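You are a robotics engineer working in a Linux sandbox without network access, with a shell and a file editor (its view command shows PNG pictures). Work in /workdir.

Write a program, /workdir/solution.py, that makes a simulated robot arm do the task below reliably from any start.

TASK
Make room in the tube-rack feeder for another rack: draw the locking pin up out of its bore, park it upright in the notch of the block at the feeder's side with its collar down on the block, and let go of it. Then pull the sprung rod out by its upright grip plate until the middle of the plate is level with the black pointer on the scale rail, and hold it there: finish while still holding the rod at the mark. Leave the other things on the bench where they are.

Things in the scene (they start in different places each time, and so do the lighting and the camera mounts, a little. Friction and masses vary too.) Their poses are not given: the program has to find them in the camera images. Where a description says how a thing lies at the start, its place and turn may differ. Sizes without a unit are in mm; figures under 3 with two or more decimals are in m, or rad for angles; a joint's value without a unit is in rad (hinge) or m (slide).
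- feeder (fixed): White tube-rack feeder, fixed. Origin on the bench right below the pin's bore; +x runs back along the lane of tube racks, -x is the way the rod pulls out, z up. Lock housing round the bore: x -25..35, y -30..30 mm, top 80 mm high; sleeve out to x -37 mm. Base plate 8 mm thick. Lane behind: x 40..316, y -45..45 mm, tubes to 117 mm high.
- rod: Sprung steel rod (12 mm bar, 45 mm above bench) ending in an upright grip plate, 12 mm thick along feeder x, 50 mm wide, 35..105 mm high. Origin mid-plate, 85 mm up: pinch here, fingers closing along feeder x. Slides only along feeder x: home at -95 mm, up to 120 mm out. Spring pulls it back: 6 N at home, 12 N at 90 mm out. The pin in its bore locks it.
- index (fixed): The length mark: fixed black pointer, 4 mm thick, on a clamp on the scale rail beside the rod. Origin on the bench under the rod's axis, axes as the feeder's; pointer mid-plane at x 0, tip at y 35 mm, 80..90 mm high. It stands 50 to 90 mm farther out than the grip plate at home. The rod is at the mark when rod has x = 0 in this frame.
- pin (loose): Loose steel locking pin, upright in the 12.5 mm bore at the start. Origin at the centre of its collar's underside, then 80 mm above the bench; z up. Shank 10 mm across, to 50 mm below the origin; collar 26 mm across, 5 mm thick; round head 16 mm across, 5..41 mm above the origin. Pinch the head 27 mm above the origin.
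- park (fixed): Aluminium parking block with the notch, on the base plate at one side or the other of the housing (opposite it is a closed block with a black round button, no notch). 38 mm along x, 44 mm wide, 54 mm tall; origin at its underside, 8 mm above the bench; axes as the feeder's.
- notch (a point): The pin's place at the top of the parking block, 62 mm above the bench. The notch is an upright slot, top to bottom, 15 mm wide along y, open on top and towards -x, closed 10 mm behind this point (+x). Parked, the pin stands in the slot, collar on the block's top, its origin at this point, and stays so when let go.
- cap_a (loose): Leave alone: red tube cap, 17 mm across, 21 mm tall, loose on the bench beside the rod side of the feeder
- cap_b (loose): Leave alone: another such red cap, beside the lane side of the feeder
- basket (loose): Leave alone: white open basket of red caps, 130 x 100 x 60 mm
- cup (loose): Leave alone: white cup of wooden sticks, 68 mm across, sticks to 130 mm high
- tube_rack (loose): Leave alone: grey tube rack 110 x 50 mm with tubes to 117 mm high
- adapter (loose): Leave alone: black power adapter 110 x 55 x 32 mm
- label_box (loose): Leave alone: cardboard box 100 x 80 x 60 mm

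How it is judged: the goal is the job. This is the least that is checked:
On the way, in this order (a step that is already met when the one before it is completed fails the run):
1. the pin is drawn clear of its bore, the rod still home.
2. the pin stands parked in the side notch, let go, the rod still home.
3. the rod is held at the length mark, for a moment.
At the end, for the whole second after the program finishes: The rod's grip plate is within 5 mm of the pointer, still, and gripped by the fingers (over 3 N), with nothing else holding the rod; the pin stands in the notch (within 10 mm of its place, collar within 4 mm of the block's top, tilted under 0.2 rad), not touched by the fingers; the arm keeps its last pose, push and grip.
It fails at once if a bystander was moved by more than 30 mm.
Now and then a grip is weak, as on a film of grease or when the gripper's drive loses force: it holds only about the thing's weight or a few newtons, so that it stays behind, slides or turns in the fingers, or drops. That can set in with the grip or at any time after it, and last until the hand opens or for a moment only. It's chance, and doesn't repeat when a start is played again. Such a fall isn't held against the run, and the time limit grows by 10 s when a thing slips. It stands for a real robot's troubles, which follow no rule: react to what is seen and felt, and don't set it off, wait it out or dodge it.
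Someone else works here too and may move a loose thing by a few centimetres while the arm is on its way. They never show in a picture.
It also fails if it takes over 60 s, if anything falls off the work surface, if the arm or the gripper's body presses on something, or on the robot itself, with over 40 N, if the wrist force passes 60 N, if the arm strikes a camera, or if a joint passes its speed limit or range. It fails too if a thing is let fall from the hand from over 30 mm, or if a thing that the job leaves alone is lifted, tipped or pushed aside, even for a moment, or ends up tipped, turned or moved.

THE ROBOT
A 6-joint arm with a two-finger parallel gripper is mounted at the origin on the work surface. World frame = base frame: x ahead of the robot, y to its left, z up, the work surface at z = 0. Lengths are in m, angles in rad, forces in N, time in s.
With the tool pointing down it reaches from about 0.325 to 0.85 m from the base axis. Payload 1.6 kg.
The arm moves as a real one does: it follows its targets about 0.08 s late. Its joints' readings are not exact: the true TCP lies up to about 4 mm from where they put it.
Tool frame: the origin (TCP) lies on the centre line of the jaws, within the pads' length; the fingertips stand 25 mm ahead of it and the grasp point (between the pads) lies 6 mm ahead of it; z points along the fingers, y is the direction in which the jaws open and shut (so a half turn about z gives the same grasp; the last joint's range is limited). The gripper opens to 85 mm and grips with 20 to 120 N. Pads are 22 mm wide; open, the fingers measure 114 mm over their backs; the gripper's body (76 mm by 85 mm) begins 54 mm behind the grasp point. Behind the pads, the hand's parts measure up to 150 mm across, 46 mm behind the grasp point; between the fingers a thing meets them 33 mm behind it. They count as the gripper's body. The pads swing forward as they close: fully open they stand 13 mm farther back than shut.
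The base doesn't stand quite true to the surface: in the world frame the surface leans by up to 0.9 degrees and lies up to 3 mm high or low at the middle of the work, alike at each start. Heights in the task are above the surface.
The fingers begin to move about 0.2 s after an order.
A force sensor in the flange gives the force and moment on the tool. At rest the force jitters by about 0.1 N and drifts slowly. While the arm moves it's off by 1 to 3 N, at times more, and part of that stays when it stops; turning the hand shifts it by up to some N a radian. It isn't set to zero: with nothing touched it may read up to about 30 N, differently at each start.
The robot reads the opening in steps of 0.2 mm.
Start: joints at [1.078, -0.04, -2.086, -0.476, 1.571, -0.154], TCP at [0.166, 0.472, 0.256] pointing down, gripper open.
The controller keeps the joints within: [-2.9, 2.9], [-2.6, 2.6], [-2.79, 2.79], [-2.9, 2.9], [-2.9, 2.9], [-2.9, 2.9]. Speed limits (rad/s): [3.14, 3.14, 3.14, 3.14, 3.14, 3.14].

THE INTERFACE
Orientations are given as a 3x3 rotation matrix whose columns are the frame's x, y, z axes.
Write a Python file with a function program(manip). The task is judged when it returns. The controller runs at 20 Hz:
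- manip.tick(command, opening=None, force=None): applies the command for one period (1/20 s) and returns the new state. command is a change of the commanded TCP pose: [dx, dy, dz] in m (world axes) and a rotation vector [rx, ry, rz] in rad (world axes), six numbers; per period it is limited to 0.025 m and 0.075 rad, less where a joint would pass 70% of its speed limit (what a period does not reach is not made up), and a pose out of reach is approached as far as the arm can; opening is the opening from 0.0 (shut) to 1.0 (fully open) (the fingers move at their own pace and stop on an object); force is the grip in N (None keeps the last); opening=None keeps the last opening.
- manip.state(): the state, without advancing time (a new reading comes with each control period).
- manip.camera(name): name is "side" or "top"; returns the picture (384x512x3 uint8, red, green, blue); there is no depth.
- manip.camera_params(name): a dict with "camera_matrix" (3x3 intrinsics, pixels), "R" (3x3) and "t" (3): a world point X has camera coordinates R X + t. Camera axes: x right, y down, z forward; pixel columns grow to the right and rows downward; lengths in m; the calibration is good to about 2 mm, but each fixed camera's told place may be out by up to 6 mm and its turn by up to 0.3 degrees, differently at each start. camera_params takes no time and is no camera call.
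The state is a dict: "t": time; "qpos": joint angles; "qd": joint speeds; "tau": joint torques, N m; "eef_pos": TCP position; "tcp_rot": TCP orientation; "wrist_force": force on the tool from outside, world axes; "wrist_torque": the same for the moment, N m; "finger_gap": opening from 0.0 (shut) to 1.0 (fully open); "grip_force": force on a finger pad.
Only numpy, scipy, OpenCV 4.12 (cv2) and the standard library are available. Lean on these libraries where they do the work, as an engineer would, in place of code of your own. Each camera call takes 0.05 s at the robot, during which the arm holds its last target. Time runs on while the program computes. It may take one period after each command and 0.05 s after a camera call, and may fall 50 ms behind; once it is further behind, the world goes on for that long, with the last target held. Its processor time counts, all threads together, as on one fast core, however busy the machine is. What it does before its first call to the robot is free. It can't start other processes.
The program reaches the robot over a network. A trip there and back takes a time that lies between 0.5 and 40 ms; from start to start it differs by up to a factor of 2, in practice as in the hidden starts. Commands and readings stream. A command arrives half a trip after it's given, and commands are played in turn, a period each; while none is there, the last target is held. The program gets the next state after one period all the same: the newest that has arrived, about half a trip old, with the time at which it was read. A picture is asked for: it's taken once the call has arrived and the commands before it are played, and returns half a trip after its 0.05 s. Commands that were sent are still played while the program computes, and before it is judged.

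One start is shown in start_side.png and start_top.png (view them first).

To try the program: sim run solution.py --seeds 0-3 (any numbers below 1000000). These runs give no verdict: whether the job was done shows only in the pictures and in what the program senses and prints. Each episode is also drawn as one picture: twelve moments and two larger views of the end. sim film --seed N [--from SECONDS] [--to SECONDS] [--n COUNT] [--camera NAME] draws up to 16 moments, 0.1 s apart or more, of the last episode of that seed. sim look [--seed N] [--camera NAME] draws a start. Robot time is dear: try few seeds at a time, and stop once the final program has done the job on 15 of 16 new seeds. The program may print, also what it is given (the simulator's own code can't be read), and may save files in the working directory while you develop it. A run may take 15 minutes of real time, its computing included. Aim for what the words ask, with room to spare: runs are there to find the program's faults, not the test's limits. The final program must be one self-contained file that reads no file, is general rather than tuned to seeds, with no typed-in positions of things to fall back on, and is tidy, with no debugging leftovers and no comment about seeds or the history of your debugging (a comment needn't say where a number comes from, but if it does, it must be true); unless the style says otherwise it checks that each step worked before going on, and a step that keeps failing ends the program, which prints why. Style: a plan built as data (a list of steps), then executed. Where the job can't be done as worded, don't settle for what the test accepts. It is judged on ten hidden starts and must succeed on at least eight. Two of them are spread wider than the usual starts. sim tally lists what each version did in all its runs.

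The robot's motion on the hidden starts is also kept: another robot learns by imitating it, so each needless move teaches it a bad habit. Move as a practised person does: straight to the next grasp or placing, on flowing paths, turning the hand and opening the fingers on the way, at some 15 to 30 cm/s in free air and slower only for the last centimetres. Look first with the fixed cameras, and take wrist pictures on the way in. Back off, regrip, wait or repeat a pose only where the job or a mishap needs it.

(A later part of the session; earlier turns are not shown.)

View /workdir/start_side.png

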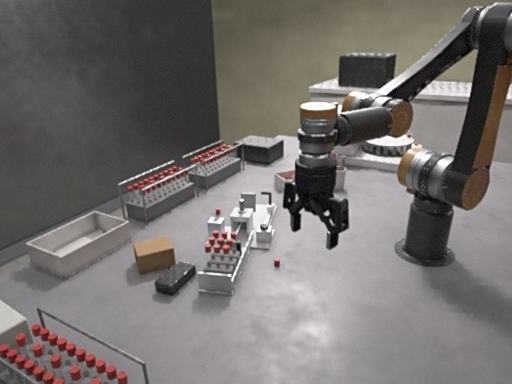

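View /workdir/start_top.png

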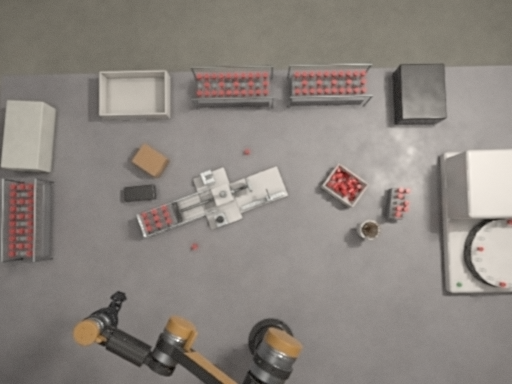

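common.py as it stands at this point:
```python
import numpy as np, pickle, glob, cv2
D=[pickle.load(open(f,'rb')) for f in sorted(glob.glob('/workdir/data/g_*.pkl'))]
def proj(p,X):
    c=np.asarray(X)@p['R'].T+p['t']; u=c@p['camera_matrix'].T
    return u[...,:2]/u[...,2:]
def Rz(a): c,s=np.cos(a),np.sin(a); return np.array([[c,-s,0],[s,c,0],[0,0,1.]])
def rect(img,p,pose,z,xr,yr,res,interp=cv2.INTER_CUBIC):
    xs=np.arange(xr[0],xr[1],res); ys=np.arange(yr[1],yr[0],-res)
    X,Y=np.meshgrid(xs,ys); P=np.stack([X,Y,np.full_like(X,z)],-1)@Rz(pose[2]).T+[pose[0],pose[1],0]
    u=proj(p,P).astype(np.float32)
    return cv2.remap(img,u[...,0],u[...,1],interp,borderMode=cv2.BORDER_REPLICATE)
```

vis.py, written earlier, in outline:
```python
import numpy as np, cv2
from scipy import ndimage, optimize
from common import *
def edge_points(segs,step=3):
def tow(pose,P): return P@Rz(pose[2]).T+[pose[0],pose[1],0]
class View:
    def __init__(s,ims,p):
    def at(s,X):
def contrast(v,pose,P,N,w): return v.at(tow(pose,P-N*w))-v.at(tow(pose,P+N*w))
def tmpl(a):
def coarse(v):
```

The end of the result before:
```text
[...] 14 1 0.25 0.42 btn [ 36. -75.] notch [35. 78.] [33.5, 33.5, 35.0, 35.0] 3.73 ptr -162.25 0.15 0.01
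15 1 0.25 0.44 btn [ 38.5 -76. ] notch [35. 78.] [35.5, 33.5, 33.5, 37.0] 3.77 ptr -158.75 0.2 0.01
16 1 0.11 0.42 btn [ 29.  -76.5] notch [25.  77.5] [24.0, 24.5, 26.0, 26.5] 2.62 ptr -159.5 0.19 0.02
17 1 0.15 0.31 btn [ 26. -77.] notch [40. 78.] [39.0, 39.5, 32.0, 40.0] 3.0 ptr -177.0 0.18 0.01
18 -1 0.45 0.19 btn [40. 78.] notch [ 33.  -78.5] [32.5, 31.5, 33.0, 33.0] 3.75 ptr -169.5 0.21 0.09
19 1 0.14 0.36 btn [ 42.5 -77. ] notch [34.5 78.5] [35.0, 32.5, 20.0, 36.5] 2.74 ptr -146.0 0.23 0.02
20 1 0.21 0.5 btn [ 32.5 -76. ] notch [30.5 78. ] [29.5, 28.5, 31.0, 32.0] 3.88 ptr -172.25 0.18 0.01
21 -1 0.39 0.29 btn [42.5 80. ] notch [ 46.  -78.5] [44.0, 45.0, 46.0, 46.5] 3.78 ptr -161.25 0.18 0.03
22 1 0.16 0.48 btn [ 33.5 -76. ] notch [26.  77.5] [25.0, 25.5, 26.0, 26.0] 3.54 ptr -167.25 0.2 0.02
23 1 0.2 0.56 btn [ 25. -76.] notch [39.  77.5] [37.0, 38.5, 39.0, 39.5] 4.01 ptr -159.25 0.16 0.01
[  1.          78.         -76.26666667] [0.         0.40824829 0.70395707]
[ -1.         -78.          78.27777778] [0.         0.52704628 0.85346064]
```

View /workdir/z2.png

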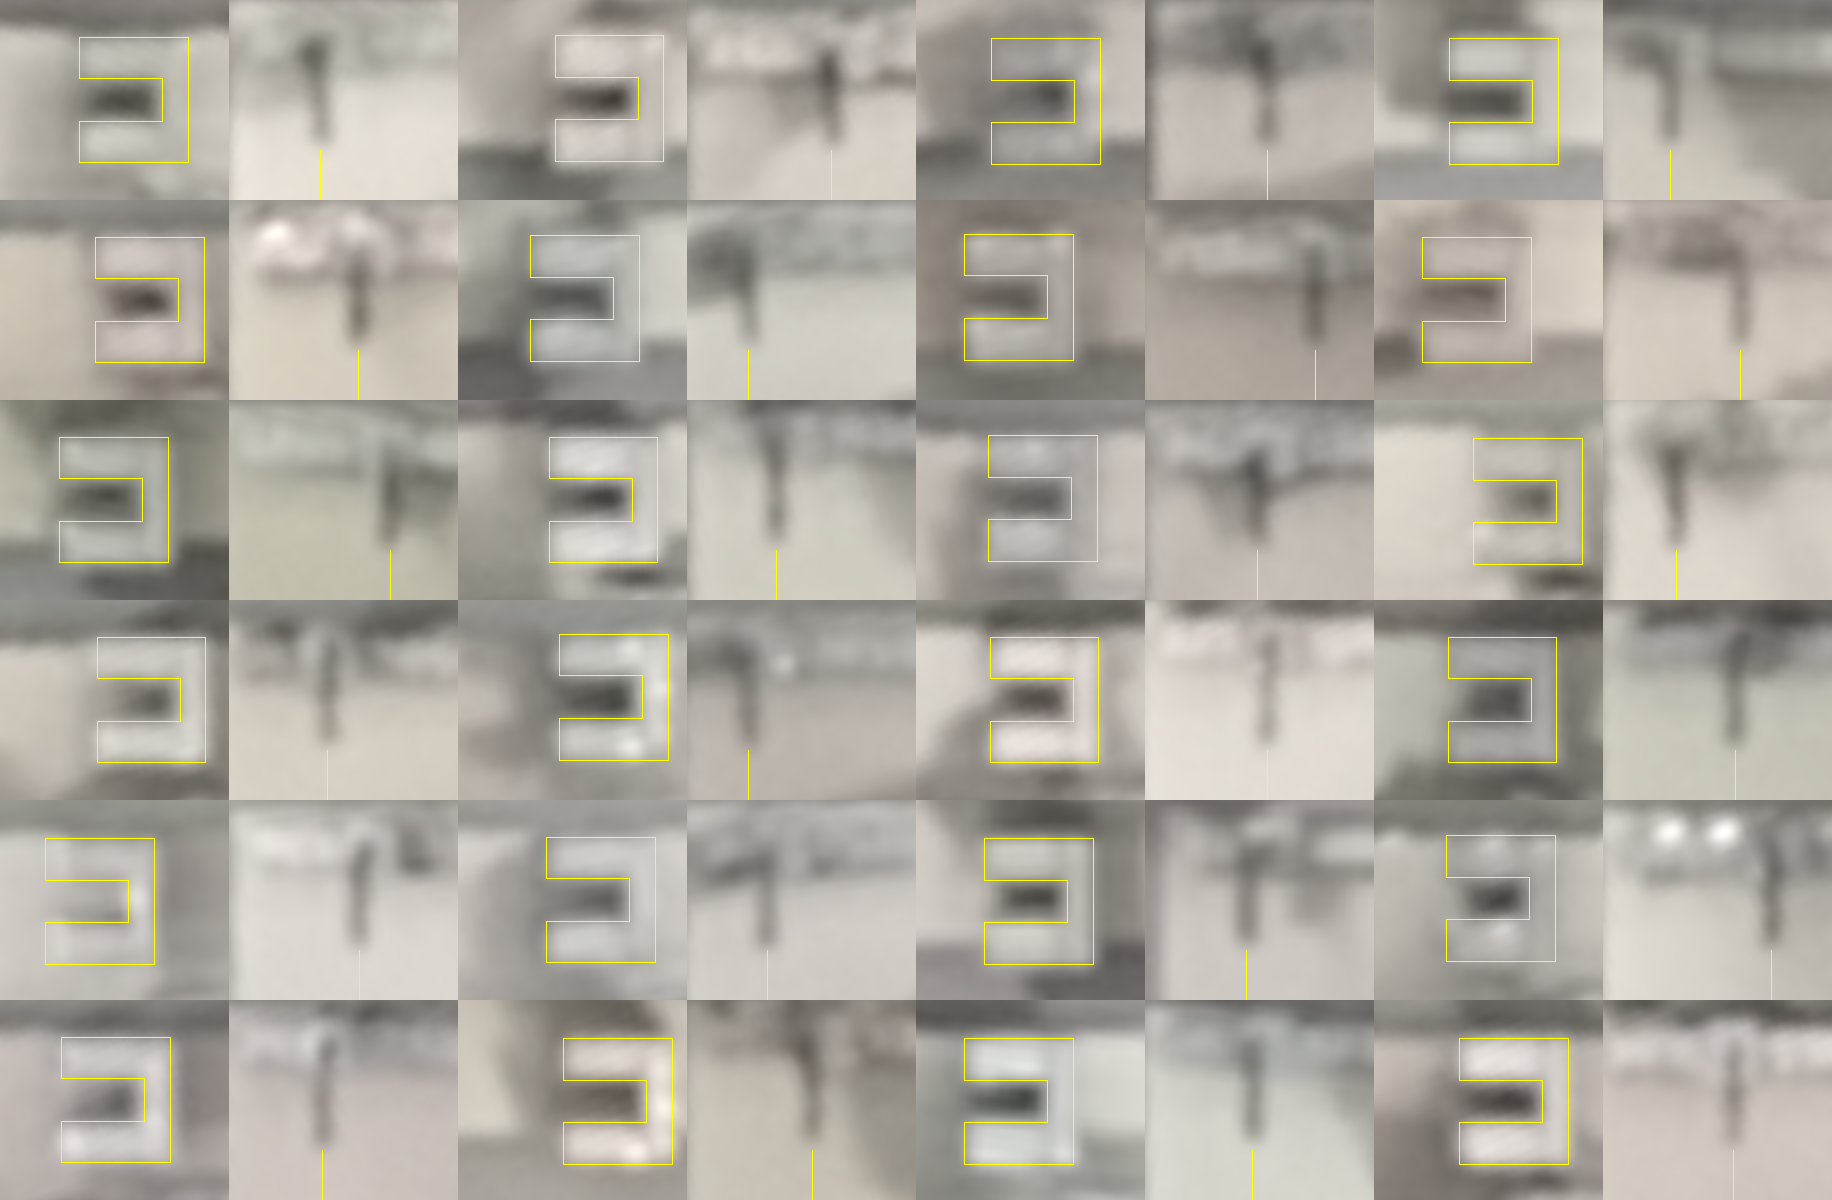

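```bash
cd /workdir; mkdir -p logs; cat > hover.py <<'E'
import numpy as np, pickle, time
from scipy.spatial.transform import Rotation as Rot
PO=np.load('poses3.npy')
import glob
D=[pickle.load(open(f,'rb')) for f in sorted(glob.glob('data/g_*.pkl'))]
def program(m):
    p=m.camera_params('top'); i=int(np.argmin([abs(d['top_p']['t']-p['t']).sum() for d in D])); x,y,a=PO[i]
    s=m.state(); c=s['eef_pos'].copy(); R=s['tcp_rot'].copy(); L=[];pics=[]
    Y=-np.array([np.cos(a),np.sin(a),0]); Z=np.array([0,0,-1.]); Rg=np.c_[np.cross(Y,Z),Y,Z]
    def go(g,rv,n,op=None):
        nonlocal c
        u=np.linspace(0,1,n+1); u=np.diff(u*u*(3-2*u)); d=g-c
        for k in u: c=c+d*k; L.append((c,m.tick(np.r_[d*k,rv*k],op)))
    go(np.array([x,y,.18]),Rot.from_matrix(Rg@R.T).as_rotvec(),55,.5)
    for k in range(3):
        pics.append((m.state(),m.camera('top'),m.state(),m.camera('side'),m.state())); go(c,np.zeros(3),3)
    pickle.dump((i,L,pics,Rg),open('logs/h_%d.pkl'%i,'wb'))
    np.set_printoptions(precision=4,suppress=True)
    print(i,c,L[-1][1]['eef_pos'],Rot.from_matrix(L[-1][1]['tcp_rot']@Rg.T).as_rotvec(),L[-1][1]['qpos'],[(q[0]['t'],q[2]['t'],q[4]['t']) for q in pics])
E
sim run hover.py --seeds 0-3; python3 -c "
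from common import *
np.set_printoptions(precision=2,suppress=True,linewidth=200)
T=[]
for i in range(4):
    _,L,pics,_=pickle.load(open('logs/h_%d.pkl'%i,'rb')); T.append(np.hstack([cv2.resize(pics[-1][1][90:290,130:380,::-1],None,fx=2.4,fy=2.4,interpolation=cv2.INTER_CUBIC),cv2.resize(pics[-1][3][50:290,140:330,::-1],None,fx=2,fy=2,interpolation=cv2.INTER_CUBIC)]))
cv2.imwrite('z.png',np.vstack([np.hstack(T[:2]),np.hstack(T[2:])]))
for c,s in L[::2]: print(round(s['t'],3),(c-s['eef_pos'])*1e3,s['wrist_force'],s['finger_gap']*85)
"
```

View /workdir/z.png

```text
seed 0: ran (4.88 s)
  peaks (forces smoothed over 0.04 s; joint_speed as a share of its limit): {'wrist_N': 0.92, 'joint_speed': 0.25}
  printed:
    1 [ 0.507  -0.0065  0.18  ] [ 0.5067 -0.0051  0.1816] [-0.0011 -0.0048  0.001 ] [-0.1616  0.1153 -2.1923 -0.7418  1.5705  0.2502] [(2.75, 2.8167, 2.875), (3.025, 3.0917, 3.15), (3.3, 3.3667, 3.425)]
seed 1: ran (4.88 s)
  peaks (forces smoothed over 0.04 s; joint_speed as a share of its limit): {'wrist_N': 0.7, 'joint_speed': 0.18}
  printed:
    0 [0.5415 0.1374 0.18  ] [0.5413 0.139  0.1818] [ 0.0025 -0.0044  0.0012] [ 0.1131  0.2408 -2.0346 -0.7093  1.5728 -0.2275] [(2.75, 2.8083, 2.875), (3.025, 3.0917, 3.15), (3.3, 3.3667, 3.425)]
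seed 2: ran (4.89 s)
  peaks (forces smoothed over 0.04 s; joint_speed as a share of its limit): {'wrist_N': 0.59, 'joint_speed': 0.28}
  printed:
    2 [ 0.5387 -0.0655  0.18  ] [ 0.5385 -0.0642  0.1817] [-0.0007 -0.005   0.0008] [-0.2606  0.2019 -2.0861 -0.7222  1.5714  0.0888] [(2.7417, 2.8083, 2.8667), (3.0167, 3.0833, 3.15), (3.3, 3.3667, 3.425)]
seed 3: ran (4.86 s)
  peaks (forces smoothed over 0.04 s; joint_speed as a share of its limit): {'wrist_N': 0.59, 'joint_speed': 0.21}
  printed:
    3 [0.4881 0.0832 0.18  ] [0.4879 0.0847 0.1817] [ 0.0012 -0.0049  0.0011] [ 0.0161  0.0858 -2.2259 -0.7458  1.5719 -0.0283] [(2.75, 2.8083, 2.8667), (3.0167, 3.075, 3.1333), (3.2833, 3.3417, 3.4)]
seed 0 drawn, picture: /workdir/pics/film_28_0.png
seed 1 drawn, picture: /workdir/pics/film_28_1.png
seed 2 drawn, picture: /workdir/pics/film_28_2.png
seed 3 drawn, picture: /workdir/pics/film_28_3.png
4 run
0.05 [ 0.31 -0.38 -0.1 ] [ 4.51 -0.02  0.86] 85.0099531615925
0.15 [ 2.27 -2.99 -1.28] [4.05 0.3  0.61] 85.0099531615925
0.25 [ 5.44 -6.14 -2.23] [3.12 0.98 0.1 ] 80.58477751756439
0.35 [ 6.69 -8.06 -2.71] [ 3.79  0.31 -0.48] 67.07634660421544
0.45 [ 7.64 -9.7  -3.11] [3.48 0.18 0.06] 52.63629976580796
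0.55 [  8.57 -11.11  -3.43] [4.7  0.55 1.06] 42.621428571428574
0.65 [  9.58 -12.49  -3.74] [4.22 0.35 0.51] 42.38852459016393
0.75 [ 10.56 -13.75  -4.04] [4.07 0.43 0.51] 42.38852459016393
0.85 [ 11.45 -14.85  -4.25] [ 4.13  1.77 -0.42] 42.38852459016393
0.95 [ 12.17 -15.77  -4.45] [4.47 0.21 0.09] 42.38852459016393
1.05 [ 12.76 -16.54  -4.62] [ 4.2   0.73 -1.12] 42.38852459016393
1.15 [ 13.25 -17.13  -4.71] [ 3.82  0.11 -0.02] 42.38852459016393
1.25 [ 13.56 -17.51  -4.79] [ 3.98 -0.52  0.64] 42.38852459016393
1.35 [ 13.72 -17.71  -4.89] [ 4.14 -0.79  1.17] 42.38852459016393
1.45 [ 13.42 -17.47  -5.77] [ 5.61 -0.83  0.77] 42.38852459016393
1.55 [ 13.11 -16.92  -5.91] [ 4.95 -1.81  0.08] 42.38852459016393
1.65 [ 12.54 -15.92  -5.87] [ 3.72 -0.69  0.77] 42.38852459016393
1.75 [ 13.02 -15.1   -4.81] [ 5.17 -1.55  1.15] 42.38852459016393
1.85 [ 13.13 -14.23  -4.  ] [ 4.42 -2.07  0.57] 42.38852459016393
1.95 [ 12.53 -13.42  -3.94] [ 5.26 -2.75  0.45] 42.38852459016393
2.05 [ 11.84 -12.41  -3.74] [ 3.65 -0.91  0.22] 42.38852459016393
2.15 [ 10.95 -11.2   -3.58] [ 4.05 -0.93  0.9 ] 42.38852459016393
2.25 [ 9.93 -9.85 -3.34] [ 5.11 -1.16  0.38] 42.38852459016393
2.35 [ 8.68 -8.33 -3.1 ] [ 5.16 -0.67  0.13] 42.38852459016393
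2.45 [ 6.87 -7.15 -3.  ] [ 4.49 -1.72  0.29] 42.38852459016393
2.55 [ 5.05 -5.81 -2.67] [ 4.19 -1.68  0.62] 42.38852459016393
2.65 [ 3.23 -4.18 -2.25] [ 5.09 -1.22 -0.72] 42.38852459016393
2.75 [ 1.31 -2.25 -1.84] [ 4.66 -1.45 -0.14] 42.38852459016393
2.967 [ 0.26 -1.46 -1.71] [ 4.83 -1.28  0.17] 42.38852459016393
3.183 [ 0.23 -1.48 -1.7 ] [ 5.11 -1.59  0.52] 42.38852459016393
3.283 [ 0.22 -1.45 -1.72] [ 4.59 -1.61  0.36] 42.38852459016393
3.5 [ 0.21 -1.49 -1.7 ] [ 4.62 -1.46  0.16] 42.38852459016393
```

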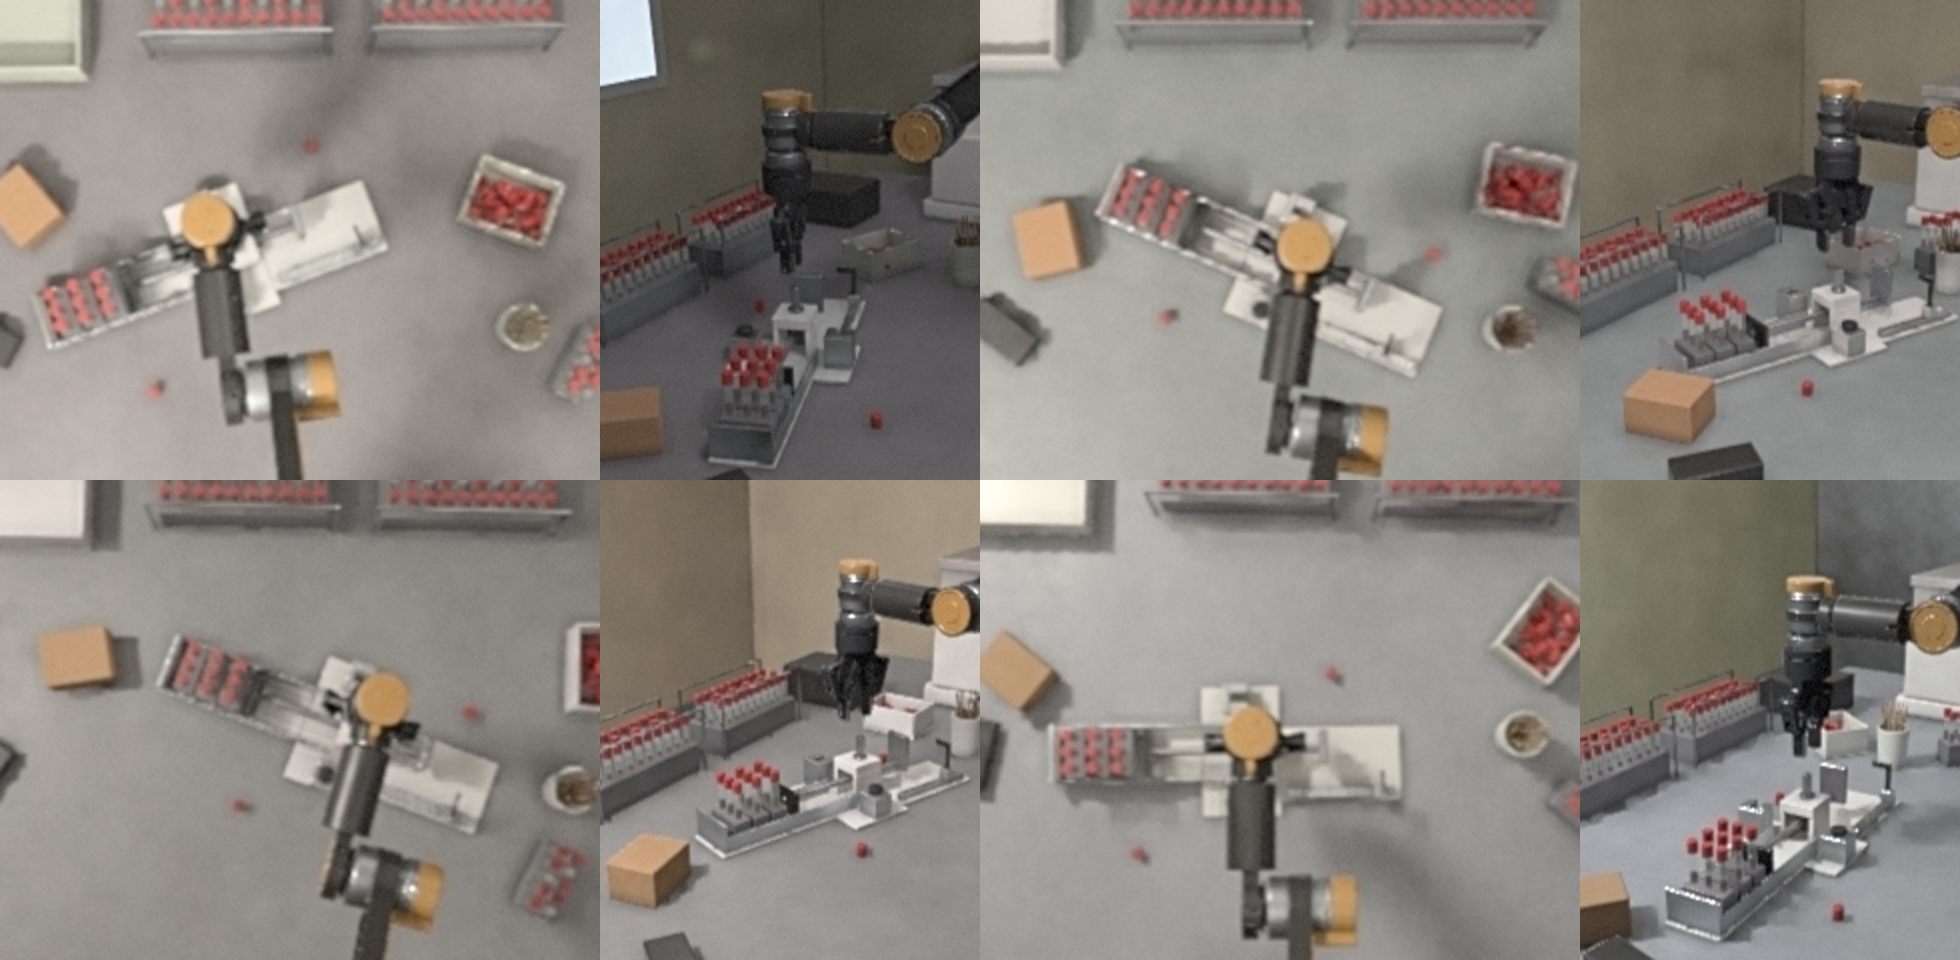

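```bash
cd /workdir; cat > cap.py <<'E'
from vis import *
a=np.arange(48)*np.pi/24; N=np.c_[np.cos(a),np.sin(a),0*a]
def cap(img,p,s,h,R0=.028):
    v=View([img],p); v.c=ndimage.spline_filter(cv2.GaussianBlur(v.rgb[...,0]-v.rgb[...,2],(0,0),.5))
    c=s['eef_pos']-s['tcp_rot'][:,2]*h
    G=np.stack(np.meshgrid(np.arange(-20,21,2),np.arange(-20,21,2),0),-1).reshape(-1,1,3)*MM
    sc=lambda G,r:(v.at(c+G+N*(r-.003))-v.at(c+G+N*(r+.003))).mean(-1)
    g=G[np.argmax(sc(G,R0)),0]
    r=optimize.minimize(lambda q:-sc(np.r_[q[:2],0]*MM,q[2]*MM),np.r_[g[:2]*1e3,28],method='Nelder-Mead',options=dict(initial_simplex=np.r_[g[:2]*1e3,28]+np.vstack([np.zeros(3),np.eye(3)])))
    return r.x,-r.fun
def side(img,p,s):
    v=View([img],p); v.c=ndimage.spline_filter(v.rgb[...,0]-v.rgb[...,2]*.5-v.rgb[...,1]*.5)
    hs=np.arange(.24,.38,.0005); C=-p['R'].T@p['t']; d=C-s['eef_pos']; d[2]=0; d/=np.linalg.norm(d)
    f=lambda k:np.gradient(v.at(s['eef_pos']-s['tcp_rot'][:,2]*hs[:,None]+d*k))
    return hs[np.argmax(f(.028))],hs[np.argmin(f(-.028))]
np.set_printoptions(precision=2,suppress=True,linewidth=200)
S=np.array([side(d['side'][0],d['side_p'],d['s']) for d in D]);print(np.median(S,0)*1e3,S.std(0)*1e3)
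h=np.median(S,0)[1]-.003
C=np.array([cap(d['top'][0],d['top_p'],d['s'],h)[0] for d in D]);print(C.T,C.mean(0),C.std(0))
for i in range(4):
    _,L,pics,_=pickle.load(open('logs/h_%d.pkl'%i,'rb'))
    for q in pics: print(i,cap(q[1],D[i]['top_p'],q[2],h),side(q[3],D[i]['side_p'],q[4]))
# bench height from both cameras
import io,contextlib
poses=np.load('poses3.npy')
E
python3 cap.py
```

```text
[246.   245.75] [42.23  6.28]
[[-6.57  3.84  4.31 -0.68 -2.82  0.05 -5.25  6.24 -0.22 -2.99 -0.52 -9.2   1.16  1.71 -2.54 -4.91 -3.42 -8.16 -3.63  0.16  1.83  3.19 -1.98  1.16]
 [ 7.43  2.45  1.47 -3.93 -1.14  0.35 -4.2   2.45 -3.06 -5.59  0.12 -2.81  1.12  3.17  1.46  2.09 -6.6   5.3  -5.86  0.31  0.79  6.95 -1.32 -4.43]
 [31.08 30.88 30.57 30.56 30.56 30.99 30.29 31.38 31.18 30.97 30.85 30.8  31.26 30.51 31.41 31.32 31.36 31.75 31.17 30.64 31.36 31.07 31.1  31.37]] [-1.22 -0.15 31.02] [3.85 3.8  0.36]
0 (array([-7.85, 10.75, 30.11]), np.float64(36.56694332947541)) (np.float64(0.30750000000000005), np.float64(0.241))
0 (array([-7.18, 10.1 , 30.05]), np.float64(36.547273561549844)) (np.float64(0.3740000000000001), np.float64(0.243))
0 (array([-7.3 , 10.2 , 30.14]), np.float64(36.694781917296616)) (np.float64(0.3770000000000001), np.float64(0.2425))
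1 (array([ 1.7 ,  4.63, 30.18]), np.float64(35.15432759236827)) (np.float64(0.3660000000000001), np.float64(0.24))
1 (array([ 2.45,  3.88, 30.24]), np.float64(35.29367039134739)) (np.float64(0.33050000000000007), np.float64(0.24))
1 (array([ 2.56,  3.82, 30.23]), np.float64(35.2431696667717)) (np.float64(0.3765000000000001), np.float64(0.24))
2 (array([ 4.75,  4.15, 30.35]), np.float64(33.252986693678224)) (np.float64(0.32300000000000006), np.float64(0.2435))
2 (array([ 5.44,  3.67, 30.24]), np.float64(33.11722614889786)) (np.float64(0.3395000000000001), np.float64(0.243))
2 (array([ 5.46,  3.78, 30.26]), np.float64(33.05204106600884)) (np.float64(0.30750000000000005), np.float64(0.243))
3 (array([-1.68, -1.44, 30.28]), np.float64(32.463537300303585)) (np.float64(0.24), np.float64(0.251))
3 (array([-1.17, -1.85, 30.24]), np.float64(32.482086045287524)) (np.float64(0.24), np.float64(0.249))
3 (array([-1.13, -1.93, 30.22]), np.float64(32.57713082404508)) (np.float64(0.24), np.float64(0.251))
```

```bash
cd /workdir; sed -i 's/np.arange(.24,.38,.0005)/np.arange(.19,.29,.0005)/; s/d\*k))/d*k))/' cap.py; cat >> cap.py <<'E'
# side-view fit of housing top edges & plate edges: offset (lateral, z)
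from v2 import SEG
E
sed -i '$d' cap.py; python3 cap.py; python3 - <<'E'
import sys; sys.path.insert(0,'/workdir')
from vis import *
poses=np.load('/workdir/poses3.npy')
# mean side view on a vertical plane through the tube caps & pin
out=[];Z=[]
for d,p in zip(D,poses):
    v=View(d['side'],d['side_p']); im=v.rgb; r=np.clip((im[...,0]-im[...,1])/(im.mean(2)+8)-.3,0,1)
    C=np.array([[x,y,107] for x in(205,241,277) for y in(-24,0,24)])*MM
    o=np.arange(-20,20,.5); G=np.stack(np.meshgrid(o,0,o,indexing='ij'),-1).reshape(-1,1,3)*MM
    u=proj(v.p,tow(p,C)+G); s=ndimage.map_coordinates(cv2.GaussianBlur(r,(0,0),1.2),[u[...,1],u[...,0]],order=1).mean(1)
    Z.append(np.r_[G[np.argmax(s),0]*1e3,tow(p,C).mean(0)[:2]])
Z=np.array(Z);print(Z.mean(0),Z.std(0))
E
```

```text
[230. 245.] [3.43 5.88]
[[-6.72  3.69  4.17 -0.83 -2.96 -0.1  -5.42  6.1  -0.38 -3.13 -0.69 -9.35  1.01  1.55 -2.68 -5.08 -3.57 -8.33 -3.79  0.01  1.67  3.03 -2.13  1.01]
 [ 7.73  2.76  1.75 -3.64 -0.84  0.64 -3.89  2.74 -2.77 -5.29  0.42 -2.51  1.41  3.47  1.75  2.39 -6.29  5.59 -5.58  0.62  1.09  7.24 -1.01 -4.15]
 [31.1  30.9  30.59 30.58 30.58 31.01 30.31 31.4  31.2  30.99 30.87 30.82 31.28 30.53 31.43 31.34 31.38 31.77 31.19 30.66 31.38 31.09 31.12 31.39]] [-1.37  0.15 31.04] [3.85 3.8  0.36]
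0 (array([-7.75, 10.82, 30.13]), np.float64(36.545673444242084)) (np.float64(0.22700000000000004), np.float64(0.24100000000000005))
0 (array([-7.08, 10.17, 30.07]), np.float64(36.52602612375696)) (np.float64(0.22650000000000003), np.float64(0.24300000000000005))
0 (array([-7.2 , 10.27, 30.16]), np.float64(36.673536223816285)) (np.float64(0.22750000000000004), np.float64(0.24250000000000005))
1 (array([ 1.77,  4.61, 30.2 ]), np.float64(35.133532542742834)) (np.float64(0.22200000000000003), np.float64(0.23700000000000004))
1 (array([ 2.52,  3.87, 30.26]), np.float64(35.272953498340854)) (np.float64(0.22200000000000003), np.float64(0.24000000000000005))
1 (array([ 2.63,  3.8 , 30.25]), np.float64(35.22240707746963)) (np.float64(0.22350000000000003), np.float64(0.23750000000000004))
2 (array([ 4.84,  4.09, 30.36]), np.float64(33.23371831519066)) (np.float64(0.22850000000000004), np.float64(0.24350000000000005))
2 (array([ 5.53,  3.6 , 30.26]), np.float64(33.09809690164284)) (np.float64(0.22850000000000004), np.float64(0.24300000000000005))
2 (array([ 5.55,  3.71, 30.28]), np.float64(33.032904473906946)) (np.float64(0.22650000000000003), np.float64(0.24300000000000005))
3 (array([-1.63, -1.41, 30.3 ]), np.float64(32.44488181199011)) (np.float64(0.23400000000000004), np.float64(0.25100000000000006))
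3 (array([-1.12, -1.82, 30.26]), np.float64(32.46320833751909)) (np.float64(0.23500000000000004), np.float64(0.24900000000000005))
3 (array([-1.08, -1.9 , 30.24]), np.float64(32.55846835526258)) (np.float64(0.23600000000000004), np.float64(0.25100000000000006))
[0.29166667 0.         0.39583333 0.59556032 0.28715606] [7.5165327  0.         4.75214681 0.07366256 0.084197  ]
```

```bash
cd /workdir; cat > part_vision.py <<'E'
"""Park the feeder's locking pin in the side notch, then hold the sprung rod at the length mark."""
from collections import namedtuple

import cv2
import numpy as np
from scipy import ndimage, optimize
from scipy.spatial.transform import Rotation

MM = 1e-3
PERIOD = 0.05
UP = np.array([0.0, 0.0, 1.0])

# The feeder, in its own frame (mm).
HOUSING_TOP, BLOCK_TOP = 80, 62
BLOCK_Y = 78                    # the two side blocks stand this far from the rod's axis
PLATE_HOME, PLATE_PINCH = -95, 85
PIN_SHANK, PIN_HEAD, PIN_PINCH = 50, 16, 28
PLATE_THICKNESS = 12

# The hand (m).
GAP_OPEN = 0.085
GRASP_AHEAD = 0.006             # grasp point ahead of the TCP
CAP_BEHIND, CAP_RADIUS = 0.240, 0.030   # orange cap on top of the wrist, on the tool's axis


class StepFailed(Exception):
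    """A step's check was not met; the message says what was found."""


# ---------------------------------------------------------------- geometry

def turn(angle):
    return Rotation.from_rotvec(angle * UP).as_matrix()


class Frame:
    """An upright frame on the bench; its points are given in mm."""

    def __init__(self, x, y, yaw):
        self.origin, self.yaw, self.axes = np.array([x, y, 0.0]), yaw, turn(yaw)

    def world(self, points):
        return self.origin + MM * np.asarray(points, float) @ self.axes.T

    def local(self, points):
        return (points - self.origin) @ self.axes / MM


def grid(xs, ys, z=0.0):
    """Points of a level grid, shaped (len(xs), len(ys), 3)."""
    return np.stack(np.meshgrid(xs, ys, z, indexing="ij"), -1)[:, :, 0].astype(float)


def edges(segments, z, spacing):
    """Sample points and normals of level edges (x0, y0, x1, y1); normals point to the right."""
    points, normals = [], []
    for x0, y0, x1, y1 in segments:
        length = np.hypot(x1 - x0, y1 - y0)
        count = int(length / spacing) + 1
        points.append(np.linspace([x0, y0, z], [x1, y1, z], count))
        normals.append(np.tile([(y1 - y0) / length, (x0 - x1) / length, 0], (count, 1)))
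    return np.vstack(points), np.vstack(normals)


def ring(radius, z, count=32):
    angles = np.linspace(0, 2 * np.pi, count, endpoint=False)
    normals = np.c_[np.cos(angles), np.sin(angles), np.zeros(count)]
    return normals * radius + z * UP, normals


# Edges as seen from above, each with its brighter side on the left.
BASE_EDGES = edges([(-215.3, 72, -215.3, -33), (-210, -36, -40, -36), (-30.3, -45, -30.3, -96),
                    (-26, -100.3, 5, -100.3), (62, -100.3, 86, -100.3), (90.3, -96, 90.3, -52),
                    (90.3, 52, 90.3, 96), (86, 100.3, 62, 100.3), (5, 100.3, -26, 100.3),
                    (-30.3, 96, -30.3, 84)], 8, 3)
HOUSING_EDGES = edges([(-26, 27, -26, -27), (-22, -31.3, 32, -31.3), (36, -27, 36, 27),
                       (32, 31.3, -22, 31.3)], HOUSING_TOP, 3)
FEEDER_EDGES = tuple(np.vstack(pair) for pair in zip(BASE_EDGES, HOUSING_EDGES))
LANE_CAPS = grid([218, 256, 294], [-25, 0, 25]).reshape(-1, 3)      # as projected onto the base
SLOT_SIDES = edges([(-13, 7.5, 8, 7.5), (8, -7.5, -13, -7.5)], BLOCK_TOP, 2)
SLOT_END = edges([(10, 5, 10, -5)], BLOCK_TOP, 2)
BLOCK_ENDS = edges([(-18, 20, -18, 9), (-18, -9, -18, -20), (20, -20, 20, 20)], BLOCK_TOP, 2)
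BLOCK_SIDES = edges([(18, 22, -16, 22), (-16, -22, 18, -22)], BLOCK_TOP, 2)
BUTTON_RIM = ring(12.5, 68, 24)


# ---------------------------------------------------------------- vision

class Picture:
    """A camera picture that is read at world points."""

    def __init__(self, manip, camera, shots=1):
        self.rgb = np.mean([manip.camera(camera) for _ in range(shots)], 0).astype(np.float32)
        self.params = manip.camera_params(camera)
        self.grey = self.rgb.mean(2) / np.median(self.rgb[::4, ::4])
        self.warmth = cv2.GaussianBlur(
            (self.rgb[..., 0] - self.rgb[..., 2]) / (self.rgb.mean(2) + 8), (0, 0), 0.6)

    def pixels(self, points):
        rays = (points @ self.params["R"].T + self.params["t"]) @ self.params["camera_matrix"].T
        return (rays[..., :2] / rays[..., 2:]).astype(np.float32)

    def read(self, layer, points):
        pixels = self.pixels(points)
        flat = pixels.reshape(-1, pixels.shape[-2], 2)
        values = cv2.remap(layer, flat, None, cv2.INTER_CUBIC, borderMode=cv2.BORDER_REPLICATE)
        return values.reshape(pixels.shape[:-1] + layer.shape[2:])

    def contrast(self, layer, frame, outline, width, shifts=0.0):
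        """How much higher the layer is inside an outline than outside, at each of its points."""
        points, normals = outline
        return (self.read(layer, frame.world(shifts + points - width * normals))
                - self.read(layer, frame.world(shifts + points + width * normals)))


MAP_STEP, MAP_HALF = 7, 47      # mm per cell of the bench map; cells from a template's middle to its rim
MAP = grid(np.arange(-50, 1200, MAP_STEP), np.arange(-850, 850, MAP_STEP), 8)


def feeder_template(yaw):
    """Expected brightness slopes (two channels) and redness on the bench map."""
    template = np.zeros((2 * MAP_HALF + 1, 2 * MAP_HALF + 1, 3), np.float32)

    def cells(points):
        return tuple(np.rint(MAP_HALF + points @ turn(yaw).T / MAP_STEP).astype(int).T[:2])

    points, normals = FEEDER_EDGES
    np.add.at(template[..., :2], cells(points), -(normals @ turn(yaw).T)[:, :2] / len(points))
    template[..., 2][cells(LANE_CAPS)] = 0.3 / len(LANE_CAPS)
    return template


TEMPLATES = [(yaw, feeder_template(yaw)) for yaw in np.radians(np.arange(0, 360, 4))]


def find_feeder(top):
    """The feeder's frame: a search of the whole bench, then a fit of its edges."""
    rgb = top.read(cv2.GaussianBlur(top.rgb, (0, 0), 0.8), MAP * MM)
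    level = np.maximum(rgb.mean(2), 0) + 8
    slope = np.dstack(np.gradient(np.log(level)))
    slope /= np.linalg.norm(slope, axis=2, keepdims=True) + 0.025
    red = (rgb[..., 0] - rgb[..., 1] - 2 * abs(rgb[..., 1] - rgb[..., 2])) / level
    features = np.dstack([slope, cv2.dilate(np.clip(4 * red - 0.3, 0, 1), np.ones((3, 3)))])
    matches = []
    for yaw, template in TEMPLATES:
        _, score, _, (col, row) = cv2.minMaxLoc(cv2.matchTemplate(features, template, cv2.TM_CCORR))
        matches.append((score, *MAP[row + MAP_HALF, col + MAP_HALF, :2] * MM, yaw))
    pose, unit = np.array(max(matches)[1:]), np.array([MM, MM, 0.008])

    def misfit(change, width):
        frame = Frame(*(pose + change * unit))
        return -np.tanh(top.contrast(top.grey, frame, FEEDER_EDGES, width) / 0.3).mean()

    for width in (6, 3.5, 2):
        fit = optimize.minimize(misfit, np.zeros(3), (width,), "Nelder-Mead", options={
            "initial_simplex": np.eye(4, 3) * width / 2, "xatol": 0.05})
        pose = pose + fit.x * unit
    if -fit.fun < 0.25:
        raise StepFailed("no feeder in the top picture")
    return Frame(*pose)


def find_notch(top, feeder):
    """The notch in the feeder's frame: the slotted block that faces the one with the button."""
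    slot, button, place = {}, {}, {}
    for side in (1, -1):
        shifts = grid(np.arange(10, 60, 0.5), side * BLOCK_Y + np.arange(-1, 2)).reshape(-1, 1, 3)

        def step(outline, layer=top.grey, width=2.5):
            return np.tanh(top.contrast(layer, feeder, outline, width, shifts) / 0.2)

        # The slot is dark, and the aluminium is bluer than the white base around it.
        score = (step(SLOT_SIDES).mean(1) + 0.7 * step(SLOT_END).mean(1)
                 + abs(step(BLOCK_ENDS)).mean(1) + abs(step(BLOCK_SIDES)).mean(1)
                 + step(BLOCK_ENDS, -5 * top.warmth, 4).mean(1))
        slot[side] = score.max()
        place[side] = np.array([shifts[score.argmax(), 0, 0], side * BLOCK_Y, BLOCK_TOP])
        dark = -top.contrast(top.grey, feeder, BUTTON_RIM, 3.5, shifts)
        button[side] = np.quantile(dark, 0.15, axis=1).max()
    side = max(slot, key=lambda s: slot[s] + 6 * button[-s])
    if slot[side] < 1.5 or button[-side] < button[side]:
        raise StepFailed("cannot tell the notch from the button block")
    return place[side]


def find_mark(top, feeder):
    """The pointer's x in the feeder's frame: a thin dark line across the white base."""
    xs = np.arange(PLATE_HOME - 105, PLATE_HOME - 35, 0.25)
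    left, line, right = (top.read(top.grey, feeder.world(grid(xs + dx, np.arange(38, 56, 2), 86))).mean(1)
                         for dx in (-5, 0, 5))
    darkness = 1 - line / np.minimum(left, right)
    if darkness.max() < 0.06:
        raise StepFailed("no pointer in the top picture")
    near = abs(xs - xs[darkness.argmax()]) < 2.5
    return xs[near][np.argmax((left + right - 2 * line)[near])]


def camera_error(top, state):
    """Where the top camera sees the wrist's cap, less where the joints put it."""
    expected = state["eef_pos"] - CAP_BEHIND * state["tcp_rot"][:, 2]
    frame, rim = Frame(*expected[:2], 0), ring(CAP_RADIUS / MM, expected[2] / MM, 48)
    orange = cv2.GaussianBlur(top.rgb[..., 0] - top.rgb[..., 2], (0, 0), 0.5)
    best = np.zeros(3)
    for reach in (30, 2):
        offsets = np.linspace(-reach, reach, 25)
        shifts = best + grid(offsets, offsets).reshape(-1, 1, 3)
        score = top.contrast(orange, frame, rim, 3, shifts).mean(1)
        best = shifts[score.argmax(), 0]
    if score.max() < 12:
        raise StepFailed("the wrist's cap is not in the top picture")
    return best * MM
E
cat > tv.py <<'E'
from common import D
import part_vision as S, numpy as np, time
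class M:
    def __init__(s,d): s.d=d; s.k=0
    def camera(s,n): s.k+=1; return s.d[n][s.k%2]
    def camera_params(s,n): return s.d[n+'_p']
po=np.load('poses3.npy')
for d,p in zip(D,po):
    t=time.process_time(); top=S.Picture(M(d),'top',2); f=S.find_feeder(top); n=S.find_notch(top,f); m=S.find_mark(top,f)
    print(((np.r_[f.origin[:2],f.yaw]-p)*[1e3,1e3,57]).round(2),n,m,S.camera_error(top,d['s']).round(4),round(time.process_time()-t,2))
E
python3 tv.py
```

```text
[ 0.1   0.05 -0.01] [36. 78. 62.] -173.0 [-0.0058  0.0088  0.    ] 0.35
[-0.01 -0.    0.04] [ 42. -78.  62.] -154.5 [0.0033 0.004  0.    ] 0.35
[ 0.05  0.15 -0.04] [ 34.5 -78.   62. ] -162.5 [0.0037 0.003  0.    ] 0.35
[ 0.04  0.02 -0.06] [ 34. -78.  62.] -181.5 [-0.0017 -0.002   0.    ] 0.35
[ 0.01 -0.04 -0.02] [42. 78. 62.] -159.75 [-0.004   0.0005  0.    ] 0.35
[-0.05  0.04  0.01] [ 33.5 -78.   62. ] -183.75 [-0.0007  0.0015  0.    ] 0.35
[-0.05 -0.    0.02] [ 25. -78.  62.] -145.5 [-0.0057 -0.0027  0.    ] 0.36
[-0.04 -0.11 -0.02] [ 25.5 -78.   62. ] -156.5 [0.0055 0.003  0.    ] 0.35
[ 0.04  0.   -0.02] [ 29.5 -78.   62. ] -148.75 [-0.0008 -0.0017  0.    ] 0.35
[0.02 0.01 0.  ] [40.5 78.  62. ] -173.75 [-0.0035 -0.004   0.    ] 0.35
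[ 0.02 -0.06 -0.02] [33.5 78.  62. ] -165.5 [-0.001   0.0015  0.    ] 0.35
[ 0.   -0.09 -0.03] [43. 78. 62.] -179.25 [-0.0095 -0.0018  0.    ] 0.35
[-0.03 -0.07  0.02] [42.5 78.  62. ] -170.5 [0.0003 0.0028 0.    ] 0.35
[ 0.09  0.01 -0.02] [43.5 78.  62. ] -183.5 [0.0013 0.0042 0.    ] 0.35
[ 0.13 -0.02 -0.05] [34. 78. 62.] -162.25 [-0.0037  0.0032  0.    ] 0.35
[ 0.02 -0.01 -0.01] [34.5 78.  62. ] -158.75 [-0.0053  0.0037  0.    ] 0.36
[ 0.03 -0.03  0.01] [24.5 78.  62. ] -159.5 [-0.0038 -0.0053  0.    ] 0.36
[0.08 0.11 0.  ] [39.5 78.  62. ] -177.25 [-0.0082  0.0067  0.    ] 0.36
[ 0.04  0.12 -0.11] [ 32. -78.  62.] -169.75 [-0.005  -0.0047  0.    ] 0.36
[ 0.09 -0.03  0.  ] [34. 78. 62.] -146.0 [-0.0005  0.0015  0.    ] 0.37
[0.07 0.02 0.02] [29.5 78.  62. ] -172.25 [0.0007 0.0018 0.    ] 0.36
[0.05 0.09 0.01] [ 45. -78.  62.] -161.25 [0.0027 0.0082 0.    ] 0.37
[ 0.03  0.01 -0.05] [25. 78. 62.] -167.25 [-0.0028  0.0003  0.    ] 0.36
[-0.02 -0.03 -0.07] [38. 78. 62.] -159.25 [ 0.0013 -0.003   0.    ] 0.38
```

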